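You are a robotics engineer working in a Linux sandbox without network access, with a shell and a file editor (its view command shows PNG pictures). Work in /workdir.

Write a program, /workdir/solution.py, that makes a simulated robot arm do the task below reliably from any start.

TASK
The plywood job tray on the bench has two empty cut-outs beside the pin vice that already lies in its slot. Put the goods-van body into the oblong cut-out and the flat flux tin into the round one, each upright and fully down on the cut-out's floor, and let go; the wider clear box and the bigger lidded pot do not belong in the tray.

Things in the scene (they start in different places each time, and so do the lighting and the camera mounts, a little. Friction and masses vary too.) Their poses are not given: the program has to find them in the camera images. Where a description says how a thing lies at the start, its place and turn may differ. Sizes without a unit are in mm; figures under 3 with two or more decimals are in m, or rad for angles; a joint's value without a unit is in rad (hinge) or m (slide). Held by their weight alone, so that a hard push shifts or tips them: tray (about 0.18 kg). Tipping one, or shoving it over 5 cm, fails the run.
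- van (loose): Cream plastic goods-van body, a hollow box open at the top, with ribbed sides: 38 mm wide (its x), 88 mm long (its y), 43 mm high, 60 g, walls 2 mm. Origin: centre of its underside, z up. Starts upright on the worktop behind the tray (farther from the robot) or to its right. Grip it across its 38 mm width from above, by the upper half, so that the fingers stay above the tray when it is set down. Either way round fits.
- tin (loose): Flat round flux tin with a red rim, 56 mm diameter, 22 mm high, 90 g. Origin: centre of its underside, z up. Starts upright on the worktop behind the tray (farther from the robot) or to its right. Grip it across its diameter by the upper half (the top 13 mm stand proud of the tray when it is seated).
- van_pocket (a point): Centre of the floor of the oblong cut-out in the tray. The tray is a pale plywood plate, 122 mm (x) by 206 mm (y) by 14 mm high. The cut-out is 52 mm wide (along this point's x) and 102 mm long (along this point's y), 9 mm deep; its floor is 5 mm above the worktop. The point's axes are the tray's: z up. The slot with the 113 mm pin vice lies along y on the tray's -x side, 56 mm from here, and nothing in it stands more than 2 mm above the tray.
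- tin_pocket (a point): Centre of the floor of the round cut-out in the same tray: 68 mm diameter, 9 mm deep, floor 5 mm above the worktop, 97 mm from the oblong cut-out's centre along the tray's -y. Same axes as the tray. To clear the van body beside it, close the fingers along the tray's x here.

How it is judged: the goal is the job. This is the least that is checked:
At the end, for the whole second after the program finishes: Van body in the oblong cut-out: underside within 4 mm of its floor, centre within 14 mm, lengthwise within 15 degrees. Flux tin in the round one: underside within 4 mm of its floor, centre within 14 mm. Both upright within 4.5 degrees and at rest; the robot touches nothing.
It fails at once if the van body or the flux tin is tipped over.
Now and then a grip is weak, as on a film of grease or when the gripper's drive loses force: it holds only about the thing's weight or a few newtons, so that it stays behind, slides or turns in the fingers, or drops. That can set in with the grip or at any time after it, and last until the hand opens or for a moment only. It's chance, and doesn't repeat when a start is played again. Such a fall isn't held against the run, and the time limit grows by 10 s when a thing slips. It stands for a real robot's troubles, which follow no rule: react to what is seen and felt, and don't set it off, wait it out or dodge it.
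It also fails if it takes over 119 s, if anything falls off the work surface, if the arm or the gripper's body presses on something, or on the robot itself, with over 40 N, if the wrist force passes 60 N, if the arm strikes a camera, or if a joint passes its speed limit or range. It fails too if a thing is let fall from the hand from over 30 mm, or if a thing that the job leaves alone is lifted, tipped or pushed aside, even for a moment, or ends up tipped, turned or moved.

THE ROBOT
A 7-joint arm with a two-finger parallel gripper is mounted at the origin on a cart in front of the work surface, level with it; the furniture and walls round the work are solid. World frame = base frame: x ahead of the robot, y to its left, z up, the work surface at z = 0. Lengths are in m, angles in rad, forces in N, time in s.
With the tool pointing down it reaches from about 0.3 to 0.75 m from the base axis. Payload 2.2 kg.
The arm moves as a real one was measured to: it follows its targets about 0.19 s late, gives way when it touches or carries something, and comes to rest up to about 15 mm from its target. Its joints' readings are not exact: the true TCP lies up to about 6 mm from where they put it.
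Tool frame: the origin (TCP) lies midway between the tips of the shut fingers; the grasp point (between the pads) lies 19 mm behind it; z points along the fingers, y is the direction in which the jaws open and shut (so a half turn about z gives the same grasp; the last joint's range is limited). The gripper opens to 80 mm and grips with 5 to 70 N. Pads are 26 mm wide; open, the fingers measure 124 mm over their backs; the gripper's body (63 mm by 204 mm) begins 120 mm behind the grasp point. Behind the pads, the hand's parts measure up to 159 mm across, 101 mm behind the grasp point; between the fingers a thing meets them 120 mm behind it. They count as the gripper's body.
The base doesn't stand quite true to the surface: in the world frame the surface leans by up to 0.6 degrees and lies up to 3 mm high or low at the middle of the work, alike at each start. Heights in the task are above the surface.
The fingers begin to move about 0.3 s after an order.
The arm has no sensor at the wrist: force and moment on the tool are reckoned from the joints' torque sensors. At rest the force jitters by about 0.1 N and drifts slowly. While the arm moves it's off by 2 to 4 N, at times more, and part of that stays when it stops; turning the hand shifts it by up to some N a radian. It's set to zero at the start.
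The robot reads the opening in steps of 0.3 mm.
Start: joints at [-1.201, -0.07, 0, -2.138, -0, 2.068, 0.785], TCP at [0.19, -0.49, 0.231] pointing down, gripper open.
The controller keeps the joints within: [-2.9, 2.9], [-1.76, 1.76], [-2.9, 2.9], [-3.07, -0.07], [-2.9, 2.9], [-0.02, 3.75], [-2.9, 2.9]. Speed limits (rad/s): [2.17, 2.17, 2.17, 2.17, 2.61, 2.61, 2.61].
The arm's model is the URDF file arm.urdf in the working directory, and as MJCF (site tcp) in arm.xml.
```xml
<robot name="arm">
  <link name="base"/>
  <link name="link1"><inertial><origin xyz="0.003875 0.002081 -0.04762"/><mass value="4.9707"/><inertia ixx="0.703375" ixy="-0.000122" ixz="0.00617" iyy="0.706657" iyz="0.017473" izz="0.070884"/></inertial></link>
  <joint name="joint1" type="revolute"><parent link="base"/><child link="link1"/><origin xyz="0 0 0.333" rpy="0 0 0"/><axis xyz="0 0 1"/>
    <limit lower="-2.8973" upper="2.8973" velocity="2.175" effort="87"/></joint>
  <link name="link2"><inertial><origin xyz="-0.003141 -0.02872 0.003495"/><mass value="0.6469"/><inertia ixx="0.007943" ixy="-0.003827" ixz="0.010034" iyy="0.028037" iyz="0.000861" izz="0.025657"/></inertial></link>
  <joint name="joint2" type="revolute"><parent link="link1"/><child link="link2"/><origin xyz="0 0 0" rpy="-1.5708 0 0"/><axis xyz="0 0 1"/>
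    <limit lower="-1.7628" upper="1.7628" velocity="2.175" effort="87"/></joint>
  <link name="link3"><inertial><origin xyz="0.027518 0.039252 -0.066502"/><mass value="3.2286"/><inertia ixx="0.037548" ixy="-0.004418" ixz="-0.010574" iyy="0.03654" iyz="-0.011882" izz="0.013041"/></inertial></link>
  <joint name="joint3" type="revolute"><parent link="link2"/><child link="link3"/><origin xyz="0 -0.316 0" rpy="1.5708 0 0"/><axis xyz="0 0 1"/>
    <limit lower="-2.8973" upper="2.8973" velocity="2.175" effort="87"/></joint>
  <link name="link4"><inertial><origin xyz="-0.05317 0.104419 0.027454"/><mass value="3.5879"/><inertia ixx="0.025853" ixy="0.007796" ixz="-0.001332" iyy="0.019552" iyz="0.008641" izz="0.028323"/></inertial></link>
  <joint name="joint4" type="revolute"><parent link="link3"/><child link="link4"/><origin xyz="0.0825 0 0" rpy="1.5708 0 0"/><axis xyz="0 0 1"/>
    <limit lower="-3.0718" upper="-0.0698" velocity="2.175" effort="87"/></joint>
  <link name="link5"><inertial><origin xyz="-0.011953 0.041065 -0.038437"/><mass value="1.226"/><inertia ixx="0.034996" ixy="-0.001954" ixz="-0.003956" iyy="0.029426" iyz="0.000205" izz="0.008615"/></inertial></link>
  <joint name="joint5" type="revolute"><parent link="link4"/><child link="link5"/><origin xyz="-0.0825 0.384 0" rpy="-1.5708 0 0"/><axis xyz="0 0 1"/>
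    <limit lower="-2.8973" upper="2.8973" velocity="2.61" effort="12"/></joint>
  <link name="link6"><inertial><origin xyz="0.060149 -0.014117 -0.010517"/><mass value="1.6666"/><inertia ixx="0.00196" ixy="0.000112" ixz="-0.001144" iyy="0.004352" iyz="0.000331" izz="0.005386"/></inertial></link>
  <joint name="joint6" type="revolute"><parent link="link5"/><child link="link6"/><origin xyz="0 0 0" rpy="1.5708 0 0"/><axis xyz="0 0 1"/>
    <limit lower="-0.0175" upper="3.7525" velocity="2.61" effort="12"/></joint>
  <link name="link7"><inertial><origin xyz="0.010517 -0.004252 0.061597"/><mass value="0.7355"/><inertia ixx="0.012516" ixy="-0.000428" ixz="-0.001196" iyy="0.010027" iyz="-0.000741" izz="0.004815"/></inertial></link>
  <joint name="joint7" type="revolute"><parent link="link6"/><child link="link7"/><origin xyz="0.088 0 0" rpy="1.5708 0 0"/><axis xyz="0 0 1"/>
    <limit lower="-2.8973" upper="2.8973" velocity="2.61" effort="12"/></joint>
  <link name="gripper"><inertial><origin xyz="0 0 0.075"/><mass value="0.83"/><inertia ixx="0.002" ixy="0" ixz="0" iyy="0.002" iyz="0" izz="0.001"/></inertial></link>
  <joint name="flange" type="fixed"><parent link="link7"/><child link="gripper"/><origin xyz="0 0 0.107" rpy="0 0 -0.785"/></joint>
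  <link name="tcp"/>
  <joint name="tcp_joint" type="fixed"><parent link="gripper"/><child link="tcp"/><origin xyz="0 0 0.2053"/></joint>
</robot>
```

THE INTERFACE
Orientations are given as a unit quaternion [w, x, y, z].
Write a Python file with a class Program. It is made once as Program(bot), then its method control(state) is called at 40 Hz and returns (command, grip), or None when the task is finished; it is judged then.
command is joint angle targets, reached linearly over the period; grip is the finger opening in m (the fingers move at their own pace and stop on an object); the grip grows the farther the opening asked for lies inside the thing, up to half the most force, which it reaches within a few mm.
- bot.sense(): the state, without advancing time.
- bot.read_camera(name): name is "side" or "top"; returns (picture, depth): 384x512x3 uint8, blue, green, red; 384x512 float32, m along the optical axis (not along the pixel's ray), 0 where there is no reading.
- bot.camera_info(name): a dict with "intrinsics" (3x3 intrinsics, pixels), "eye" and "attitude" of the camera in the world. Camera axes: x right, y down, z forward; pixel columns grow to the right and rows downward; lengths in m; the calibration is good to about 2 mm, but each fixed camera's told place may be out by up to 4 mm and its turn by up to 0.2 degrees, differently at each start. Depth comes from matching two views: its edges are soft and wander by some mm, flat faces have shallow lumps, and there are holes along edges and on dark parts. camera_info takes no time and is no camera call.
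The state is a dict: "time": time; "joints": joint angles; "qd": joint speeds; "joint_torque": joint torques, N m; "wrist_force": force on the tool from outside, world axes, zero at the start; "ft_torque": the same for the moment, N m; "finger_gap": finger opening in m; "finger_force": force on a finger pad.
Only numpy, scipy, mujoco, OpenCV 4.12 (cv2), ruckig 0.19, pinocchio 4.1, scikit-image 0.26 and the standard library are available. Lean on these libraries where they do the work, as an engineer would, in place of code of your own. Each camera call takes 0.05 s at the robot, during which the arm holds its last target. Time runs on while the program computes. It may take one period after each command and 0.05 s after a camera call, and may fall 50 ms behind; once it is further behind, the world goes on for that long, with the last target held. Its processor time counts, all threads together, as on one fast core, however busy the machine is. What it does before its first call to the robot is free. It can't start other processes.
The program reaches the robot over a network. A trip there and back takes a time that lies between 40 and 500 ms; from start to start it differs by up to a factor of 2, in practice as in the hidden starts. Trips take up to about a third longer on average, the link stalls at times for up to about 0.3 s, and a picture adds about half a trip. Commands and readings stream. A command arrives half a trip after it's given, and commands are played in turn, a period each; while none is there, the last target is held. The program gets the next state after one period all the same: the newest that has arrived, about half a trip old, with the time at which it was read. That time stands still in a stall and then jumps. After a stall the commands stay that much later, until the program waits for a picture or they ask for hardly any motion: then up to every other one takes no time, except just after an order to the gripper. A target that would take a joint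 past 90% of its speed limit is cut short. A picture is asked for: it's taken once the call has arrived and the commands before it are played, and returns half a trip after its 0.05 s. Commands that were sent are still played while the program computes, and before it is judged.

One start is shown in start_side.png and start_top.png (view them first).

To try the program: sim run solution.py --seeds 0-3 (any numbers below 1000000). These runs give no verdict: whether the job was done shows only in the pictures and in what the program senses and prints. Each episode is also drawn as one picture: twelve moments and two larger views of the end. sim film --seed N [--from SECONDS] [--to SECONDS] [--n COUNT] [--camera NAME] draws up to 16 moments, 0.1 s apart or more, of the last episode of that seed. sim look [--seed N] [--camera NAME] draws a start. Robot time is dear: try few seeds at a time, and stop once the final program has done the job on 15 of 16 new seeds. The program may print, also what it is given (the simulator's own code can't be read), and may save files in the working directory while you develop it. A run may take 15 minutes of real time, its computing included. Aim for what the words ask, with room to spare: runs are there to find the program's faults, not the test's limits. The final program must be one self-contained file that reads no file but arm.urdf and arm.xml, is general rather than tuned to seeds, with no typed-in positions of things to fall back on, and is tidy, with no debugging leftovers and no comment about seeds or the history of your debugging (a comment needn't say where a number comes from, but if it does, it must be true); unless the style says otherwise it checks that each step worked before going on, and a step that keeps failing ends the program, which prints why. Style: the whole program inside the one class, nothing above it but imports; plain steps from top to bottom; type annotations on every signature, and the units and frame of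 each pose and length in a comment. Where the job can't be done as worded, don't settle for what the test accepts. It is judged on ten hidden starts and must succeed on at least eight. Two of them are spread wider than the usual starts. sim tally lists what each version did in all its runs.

View /workdir/start_side.png

View /workdir/start_top.png

```bash
cd /workdir; ls -la; cat arm.xml; sim --help; nproc; python -V
```

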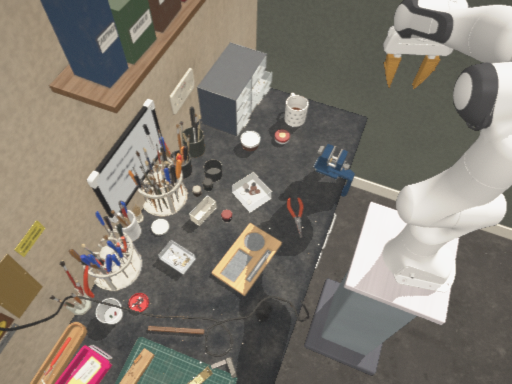

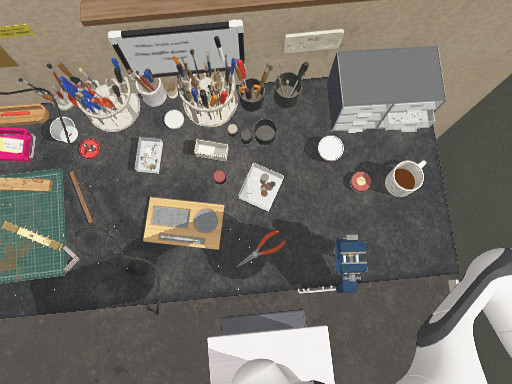

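```text
total 648
drwxr-xr-x  3 agent agent   4096 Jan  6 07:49 .
drwxr-xr-x 23 root  root    4096 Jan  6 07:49 ..
-rw-r--r--  1 agent agent   3568 Jan  1  1970 arm.urdf
-rw-r--r--  1 agent agent   2538 Jan  1  1970 arm.xml
drwxr-xr-x  2 agent agent   4096 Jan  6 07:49 pics
-rw-r--r--  1 agent agent 290155 Jan  1  1970 start_side.png
-rw-r--r--  1 agent agent 350349 Jan  1  1970 start_top.png
<mujoco model="arm">
  <compiler angle="radian" eulerseq="XYZ"/>
  <worldbody>
    <body name="link1" pos="0 0 0.333" euler="0 0 0">
      <joint name="joint1" axis="0 0 1" range="-2.8973 2.8973" armature="0.254"/>
      <inertial pos="0.003875 0.002081 -0.04762" mass="4.9707" fullinertia="0.703375 0.706657 0.070884 -0.000122 0.00617 0.017473"/>
      <body name="link2" pos="0 0 0" euler="-1.5708 0 0">
        <joint name="joint2" axis="0 0 1" range="-1.7628 1.7628" armature="0.169"/>
        <inertial pos="-0.003141 -0.02872 0.003495" mass="0.6469" fullinertia="0.007943 0.028037 0.025657 -0.003827 0.010034 0.000861"/>
        <body name="link3" pos="0 -0.316 0" euler="1.5708 0 0">
          <joint name="joint3" axis="0 0 1" range="-2.8973 2.8973" armature="0.118"/>
          <inertial pos="0.027518 0.039252 -0.066502" mass="3.2286" fullinertia="0.037548 0.03654 0.013041 -0.004418 -0.010574 -0.011882"/>
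          <body name="link4" pos="0.0825 0 0" euler="1.5708 0 0">
            <joint name="joint4" axis="0 0 1" range="-3.0718 -0.0698" armature="0.106"/>
            <inertial pos="-0.05317 0.104419 0.027454" mass="3.5879" fullinertia="0.025853 0.019552 0.028323 0.007796 -0.001332 0.008641"/>
            <body name="link5" pos="-0.0825 0.384 0" euler="-1.5708 0 0">
              <joint name="joint5" axis="0 0 1" range="-2.8973 2.8973" armature="0.0643"/>
              <inertial pos="-0.011953 0.041065 -0.038437" mass="1.226" fullinertia="0.034996 0.029426 0.008615 -0.001954 -0.003956 0.000205"/>
              <body name="link6" pos="0 0 0" euler="1.5708 0 0">
                <joint name="joint6" axis="0 0 1" range="-0.0175 3.7525" armature="0.0464"/>
                <inertial pos="0.060149 -0.014117 -0.010517" mass="1.6666" fullinertia="0.00196 0.004352 0.005386 0.000112 -0.001144 0.000331"/>
                <body name="link7" pos="0.088 0 0" euler="1.5708 0 0">
                  <joint name="joint7" axis="0 0 1" range="-2.8973 2.8973" armature="0.0324"/>
                  <inertial pos="0.010517 -0.004252 0.061597" mass="0.7355" fullinertia="0.012516 0.010027 0.004815 -0.000428 -0.001196 -0.000741"/>
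                  <body name="gripper" pos="0 0 0.107" euler="0 0 -0.785">
                    <inertial pos="0 0 0.075" mass="0.83" diaginertia="0.002 0.002 0.001"/>
                    <site name="tcp" pos="0 0 0.2053"/>
                  </body>
                </body>
              </body>
            </body>
          </body>
        </body>
      </body>
    </body>
  </worldbody>
</mujoco>usage: sim [-h] {run,look,film,tally} ...

positional arguments:
  {run,look,film,tally}

options:
  -h, --help            show this help message and exit
4
Python 3.13.15
```

```bash
cd /workdir; for c in run look film tally; do sim $c --help; done; ls pics; python -c "
import cv2
for n in ['top','side']:
    im=cv2.imread(f'start_{n}.png'); print(im.shape)
    cv2.imwrite(f'/tmp/{n}.png',cv2.resize(im[90:300,110:440] if n=='top' else im[80:320,110:370],None,fx=4,fy=4,interpolation=cv2.INTER_CUBIC))
"
```

View /tmp/top.png

View /tmp/side.png

```text
usage: sim run [-h] [--seeds SEEDS] [--film] program

positional arguments:
  program

options:
  -h, --help     show this help message and exit
  --seeds SEEDS
  --film
usage: sim look [-h] [--seed SEED] [--camera CAMERA]

options:
  -h, --help       show this help message and exit
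  --seed SEED
  --camera CAMERA
usage: sim film [-h] [--seed SEED] [--from START] [--to STOP] [--n N]
                [--camera CAMERA]

options:
  -h, --help       show this help message and exit
  --seed SEED
  --from START
  --to STOP
  --n N
  --camera CAMERA
usage: sim tally [-h] [program]

positional arguments:
  program

options:
  -h, --help  show this help message and exit
(384, 512, 3)
(384, 512, 3)
```

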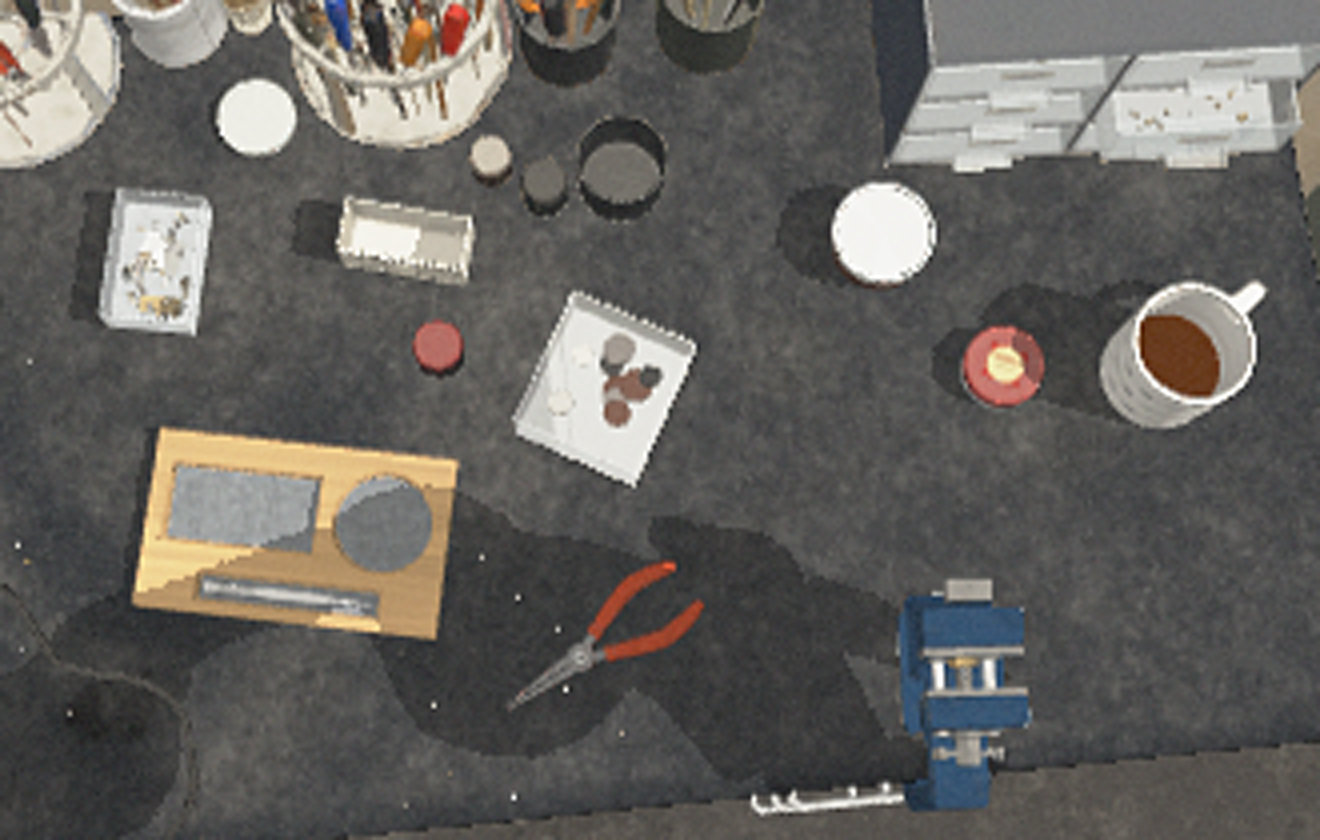

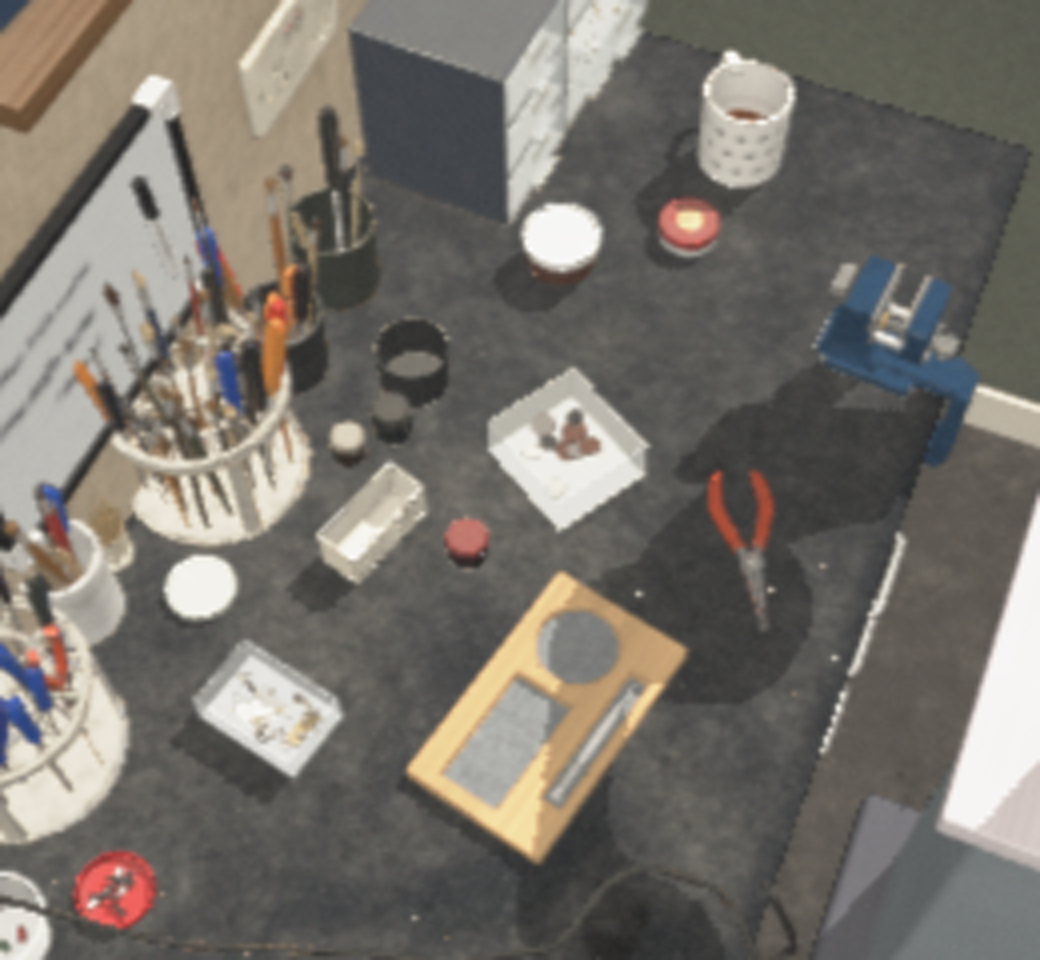

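```bash
cd /workdir; mkdir -p dev data; cat > dev/capture.py <<'E'
import numpy as np, pickle, time, os
class Program:
    def __init__(self, bot):
        self.bot=bot
        d={}
        t=[bot.sense()['time']]
        for n in ['top','side']:
            d[n]=[]
            for k in range(3):
                d[n].append(bot.read_camera(n)); t.append(bot.sense()['time'])
            d[n+'_info']=bot.camera_info(n)
        d['state']=bot.sense()
        print(np.round(t,3)); print(d['top_info'],d['side_info']); print(d['state'])
        pickle.dump(d,open(f'/workdir/data/cap_{time.time_ns()}.pkl','wb'))
    def control(self,s): return None
E
time sim run dev/capture.py --seeds 0-7; ls data pics
```

```text
seed 0: ran (5.85 s)
  peaks (forces smoothed over 0.04 s; joint_speed as a share of its limit): {'wrist_N': 0.06, 'joint_speed': 0.0}
  printed:
    [0.    0.508 1.317 1.967 2.708 3.467 4.292]
    {'intrinsics': array([[494.9436601 ,   0.        , 253.47406465],
           [  0.        , 494.9436601 , 189.34143371],
           [  0.        ,   0.        ,   1.        ]]), 'eye': array([0.24573597, 0.02222938, 1.35657033]), 'attitude': array([ 0.07411205, -0.70218987,  0.70470971, -0.06943353])} {'intrinsics': array([[411.35676459,   0.        , 251.72204926],
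           [  0.        , 411.35676459, 195.46663441],
           [  0.        ,   0.        ,   1.        ]]), 'eye': array([0.26847583, 0.63964767, 1.17729549]), 'attitude': array([ 0.04689156, -0.16086494,  0.95047686, -0.26175826])}
    {'time': 4.2917, 'joints': array([-1.20098887e+00, -7.13901036e-02,  6.28522778e-06, -2.14286330e+00,
            3.51644645e-06,  2.06808455e+00,  7.85003671e-01]), 'qd': array([ 0.00015013, -0.00035302, -0.00020214, -0.0002452 ,  0.00065533,
           -0.00027537,  0.00060034]), 'joint_torque': array([ -0.14325946, -27.71013164,  -0.18177341,  23.28724171,
             0.5317474 ,   2.55288158,   0.04203092]), 'wrist_force': array([ 0.25672864,  0.01309018, -0.25712451]), 'ft_torque': array([ 0.00268312, -0.04892328,  0.00730082]), 'finger_force': 0.0, 'finger_gap': 0.080367}
seed 1: ran (5.09 s)
  peaks (forces smoothed over 0.04 s; joint_speed as a share of its limit): {'wrist_N': 0.06, 'joint_speed': 0.0}
  printed:
    [0.    0.442 0.992 1.592 2.233 2.95  3.608]
    {'intrinsics': array([[494.9436601 ,   0.        , 253.47406465],
           [  0.        , 494.9436601 , 189.34143371],
           [  0.        ,   0.        ,   1.        ]]), 'eye': array([0.24796955, 0.01080783, 1.35356912]), 'attitude': array([ 0.06398881, -0.69740249,  0.71106929, -0.06257522])} {'intrinsics': array([[411.35676459,   0.        , 251.72204926],
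           [  0.        , 411.35676459, 195.46663441],
           [  0.        ,   0.        ,   1.        ]]), 'eye': array([0.28612841, 0.64466038, 1.2002026 ]), 'attitude': array([ 0.04102718, -0.14897903,  0.95368429, -0.25808582])}
    {'time': 3.6083, 'joints': array([-1.20099631e+00, -7.13974354e-02,  2.98222065e-06, -2.14287653e+00,
           -9.56119357e-07,  2.06808980e+00,  7.84994421e-01]), 'qd': array([-0.00042649,  0.00029977,  0.00069221,  0.00049224,  0.00045932,
           -0.00087582, -0.00044558]), 'joint_torque': array([ 6.74406470e-02, -2.75414181e+01, -4.37815942e-03,  2.32982025e+01,
            5.60350175e-01,  2.61126318e+00,  5.13384869e-03]), 'wrist_force': array([-0.24829296,  0.37854044,  0.12017958]), 'ft_torque': array([-0.0061094 , -0.00556737, -0.01316013]), 'finger_force': 0.0, 'finger_gap': 0.080367}
seed 2: ran (4.73 s)
  peaks (forces smoothed over 0.04 s; joint_speed as a share of its limit): {'wrist_N': 0.06, 'joint_speed': 0.0}
  printed:
    [0.    0.35  0.95  1.5   2.125 2.675 3.258]
    {'intrinsics': array([[494.9436601 ,   0.        , 253.47406465],
           [  0.        , 494.9436601 , 189.34143371],
           [  0.        ,   0.        ,   1.        ]]), 'eye': array([0.23263468, 0.00402269, 1.38023392]), 'attitude': array([ 0.07416091, -0.6945174 ,  0.7126759 , -0.06510601])} {'intrinsics': array([[411.35676459,   0.        , 251.72204926],
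           [  0.        , 411.35676459, 195.46663441],
           [  0.        ,   0.        ,   1.        ]]), 'eye': array([0.29062502, 0.63841884, 1.19486013]), 'attitude': array([ 0.04902523, -0.16252234,  0.95290672, -0.25130022])}
    {'time': 3.2583, 'joints': array([-1.20098986e+00, -7.14089537e-02,  5.75848217e-07, -2.14286636e+00,
           -8.81306502e-06,  2.06808792e+00,  7.84997231e-01]), 'qd': array([-1.46260036e-03,  4.10969099e-05,  8.92782112e-04,  1.55977610e-04,
            8.62115804e-05, -8.04427308e-04,  6.23006273e-04]), 'joint_torque': array([ -0.04874883, -27.58686678,  -0.07156943,  23.10776769,
             0.5647037 ,   2.50972455,   0.03496256]), 'wrist_force': array([ 0.30458113, -0.2462534 ,  0.02923364]), 'ft_torque': array([-0.00567963,  0.02359865,  0.02068826]), 'finger_force': 0.0, 'finger_gap': 0.080367}
seed 3: ran (5.21 s)
  peaks (forces smoothed over 0.04 s; joint_speed as a share of its limit): {'wrist_N': 0.06, 'joint_speed': 0.0}
  printed:
    [0.    0.467 1.058 1.758 2.442 3.058 3.717]
    {'intrinsics': array([[494.9436601 ,   0.        , 253.47406465],
           [  0.        , 494.9436601 , 189.34143371],
           [  0.        ,   0.        ,   1.        ]]), 'eye': array([0.24809184, 0.00351038, 1.37548337]), 'attitude': array([ 0.07029195, -0.69918015,  0.70885651, -0.06106227])} {'intrinsics': array([[411.35676459,   0.        , 251.72204926],
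           [  0.        , 411.35676459, 195.46663441],
           [  0.        ,   0.        ,   1.        ]]), 'eye': array([0.26821157, 0.63509842, 1.19130334]), 'attitude': array([ 0.0437151 , -0.19732851,  0.94644075, -0.25179428])}
    {'time': 3.7167, 'joints': array([-1.20099801e+00, -7.13992482e-02,  5.13442578e-06, -2.14287211e+00,
           -3.95795491e-06,  2.06808317e+00,  7.84996878e-01]), 'qd': array([ 1.41430513e-04,  6.76062450e-04, -1.74740961e-04,  4.42083224e-04,
           -9.86280119e-06,  4.73362963e-04,  1.81131561e-04]), 'joint_torque': array([ 2.44471993e-01, -2.77804596e+01,  1.75734444e-01,  2.33259605e+01,
            5.74224311e-01,  2.53866538e+00,  2.33643536e-02]), 'wrist_force': array([-0.28829647, -0.25668507, -0.19925883]), 'ft_torque': array([-0.00880803,  0.02108385, -0.01677001]), 'finger_force': 0.0, 'finger_gap': 0.080367}
seed 4: ran (5.21 s)
  peaks (forces smoothed over 0.04 s; joint_speed as a share of its limit): {'wrist_N': 0.06, 'joint_speed': 0.0}
  printed:
    [0.    0.475 1.233 1.825 2.492 3.108 3.725]
    {'intrinsics': array([[494.9436601 ,   0.        , 253.47406465],
           [  0.        , 494.9436601 , 189.34143371],
           [  0.        ,   0.        ,   1.        ]]), 'eye': array([0.24973552, 0.00932561, 1.35101909]), 'attitude': array([ 0.07449088, -0.67762313,  0.72826309, -0.07007755])} {'intrinsics': array([[411.35676459,   0.        , 251.72204926],
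           [  0.        , 411.35676459, 195.46663441],
           [  0.        ,   0.        ,   1.        ]]), 'eye': array([0.27524094, 0.64661495, 1.20078467]), 'attitude': array([ 0.04344726, -0.18560247,  0.94544653, -0.26418728])}
    {'time': 3.725, 'joints': array([-1.20099313e+00, -7.13976804e-02,  4.26969693e-06, -2.14286170e+00,
           -4.25606646e-06,  2.06806967e+00,  7.84995838e-01]), 'qd': array([-5.12617614e-04, -8.61377443e-04, -9.55966489e-05, -5.45912740e-04,
           -5.01430415e-04,  1.44851093e-03,  4.99385613e-04]), 'joint_torque': array([-3.83558077e-02, -2.75428338e+01, -4.28598291e-02,  2.31907307e+01,
            5.36214745e-01,  2.54822350e+00,  1.33170883e-02]), 'wrist_force': array([0.14988072, 0.06387447, 0.22600765]), 'ft_torque': array([ 0.0298884 , -0.01063358, -0.01326574]), 'finger_force': 0.0, 'finger_gap': 0.080367}
seed 5: ran (4.82 s)
  peaks (forces smoothed over 0.04 s; joint_speed as a share of its limit): {'wrist_N': 0.06, 'joint_speed': 0.0}
  printed:
    [0.    0.5   1.058 1.592 2.133 2.75  3.325]
    {'intrinsics': array([[494.9436601 ,   0.        , 253.47406465],
           [  0.        , 494.9436601 , 189.34143371],
           [  0.        ,   0.        ,   1.        ]]), 'eye': array([0.22368845, 0.0096323 , 1.38058676]), 'attitude': array([ 0.07674205, -0.69035593,  0.7158528 , -0.0712328 ])} {'intrinsics': array([[411.35676459,   0.        , 251.72204926],
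           [  0.        , 411.35676459, 195.46663441],
           [  0.        ,   0.        ,   1.        ]]), 'eye': array([0.29810043, 0.63478707, 1.1848261 ]), 'attitude': array([ 0.04259905, -0.14775391,  0.95679979, -0.24675546])}
    {'time': 3.325, 'joints': array([-1.20099265e+00, -7.13957236e-02,  4.88885870e-06, -2.14286158e+00,
           -1.08886353e-05,  2.06808529e+00,  7.84991285e-01]), 'qd': array([-6.10763909e-05,  1.11737797e-03, -5.39040777e-04,  1.64039581e-04,
           -1.74158121e-05, -3.52242632e-04, -6.26284142e-05]), 'joint_torque': array([  0.23067729, -27.60847557,   0.18117832,  23.20099176,
             0.68750912,   2.458731  ,   0.04103238]), 'wrist_force': array([-0.1226214 , -0.32801729, -0.06778165]), 'ft_torque': array([-0.12025561,  0.10727436,  0.01577934]), 'finger_force': 0.0, 'finger_gap': 0.080367}
seed 6: ran (4.33 s)
  peaks (forces smoothed over 0.04 s; joint_speed as a share of its limit): {'wrist_N': 0.06, 'joint_speed': 0.0}
  printed:
    [0.    0.367 0.875 1.483 1.95  2.408 2.892]
    {'intrinsics': array([[494.9436601 ,   0.        , 253.47406465],
           [  0.        , 494.9436601 , 189.34143371],
           [  0.        ,   0.        ,   1.        ]]), 'eye': array([ 0.23234939, -0.00958543,  1.37985012]), 'attitude': array([-0.07253032,  0.71139633, -0.69607557,  0.06429157])} {'intrinsics': array([[411.35676459,   0.        , 251.72204926],
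           [  0.        , 411.35676459, 195.46663441],
           [  0.        ,   0.        ,   1.        ]]), 'eye': array([0.27226866, 0.63252614, 1.19986208]), 'attitude': array([ 0.04547021, -0.17829681,  0.95158282, -0.24623738])}
    {'time': 2.8917, 'joints': array([-1.20099042e+00, -7.13975934e-02,  8.91066868e-06, -2.14286186e+00,
           -2.81153149e-06,  2.06808188e+00,  7.85003692e-01]), 'qd': array([ 2.21373520e-04, -5.11698935e-04,  2.93350686e-04,  8.22330590e-04,
            5.61144105e-05,  9.45196877e-04,  3.21056555e-04]), 'joint_torque': array([ 7.56640982e-02, -2.75877210e+01,  1.37623617e-02,  2.32491032e+01,
            5.76336128e-01,  2.56973422e+00,  4.90568377e-02]), 'wrist_force': array([ 0.08465788,  0.15368375, -0.03484156]), 'ft_torque': array([ 0.02890377,  0.01300701, -0.01543816]), 'finger_force': 0.0, 'finger_gap': 0.080367}
seed 7: ran (5.92 s)
  peaks (forces smoothed over 0.04 s; joint_speed as a share of its limit): {'wrist_N': 0.06, 'joint_speed': 0.0}
  printed:
    [0.    0.608 1.392 2.183 2.975 3.617 4.383]
    {'intrinsics': array([[494.9436601 ,   0.        , 253.47406465],
           [  0.        , 494.9436601 , 189.34143371],
           [  0.        ,   0.        ,   1.        ]]), 'eye': array([0.24977166, 0.02082108, 1.34984393]), 'attitude': array([ 0.05948006, -0.69881143,  0.70921568, -0.07167866])} {'intrinsics': array([[411.35676459,   0.        , 251.72204926],
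           [  0.        , 411.35676459, 195.46663441],
           [  0.        ,   0.        ,   1.        ]]), 'eye': array([0.27072633, 0.61957522, 1.17015636]), 'attitude': array([ 0.04359893, -0.18658847,  0.94724977, -0.25690807])}
    {'time': 4.3833, 'joints': array([-1.20100848e+00, -7.13997693e-02, -3.35785942e-06, -2.14287524e+00,
            4.77321774e-06,  2.06808227e+00,  7.85000980e-01]), 'qd': array([-5.13387220e-04, -1.15083038e-03, -7.06426692e-04, -9.81190080e-05,
           -2.65043706e-04,  1.44713694e-03, -8.92660947e-04]), 'joint_torque': array([ 2.28247991e-02, -2.77298872e+01, -4.23461391e-02,  2.34808941e+01,
            5.64762109e-01,  2.69893738e+00,  5.31529496e-02]), 'wrist_force': array([-0.16008833,  0.46490493, -0.19316532]), 'ft_torque': array([0.05767098, 0.02481279, 0.01953285]), 'finger_force': 0.0, 'finger_gap': 0.080367}
8 run
data:
cap_1799221934710405665.pkl
cap_1799221934730526354.pkl
cap_1799221934972252790.pkl
cap_1799221935064899094.pkl
cap_1799221942454235264.pkl
cap_1799221942809728473.pkl
cap_1799221942938607675.pkl
cap_1799221943383986588.pkl

pics:

real	0m17.391s
user	0m0.031s
sys	0m0.000s
```

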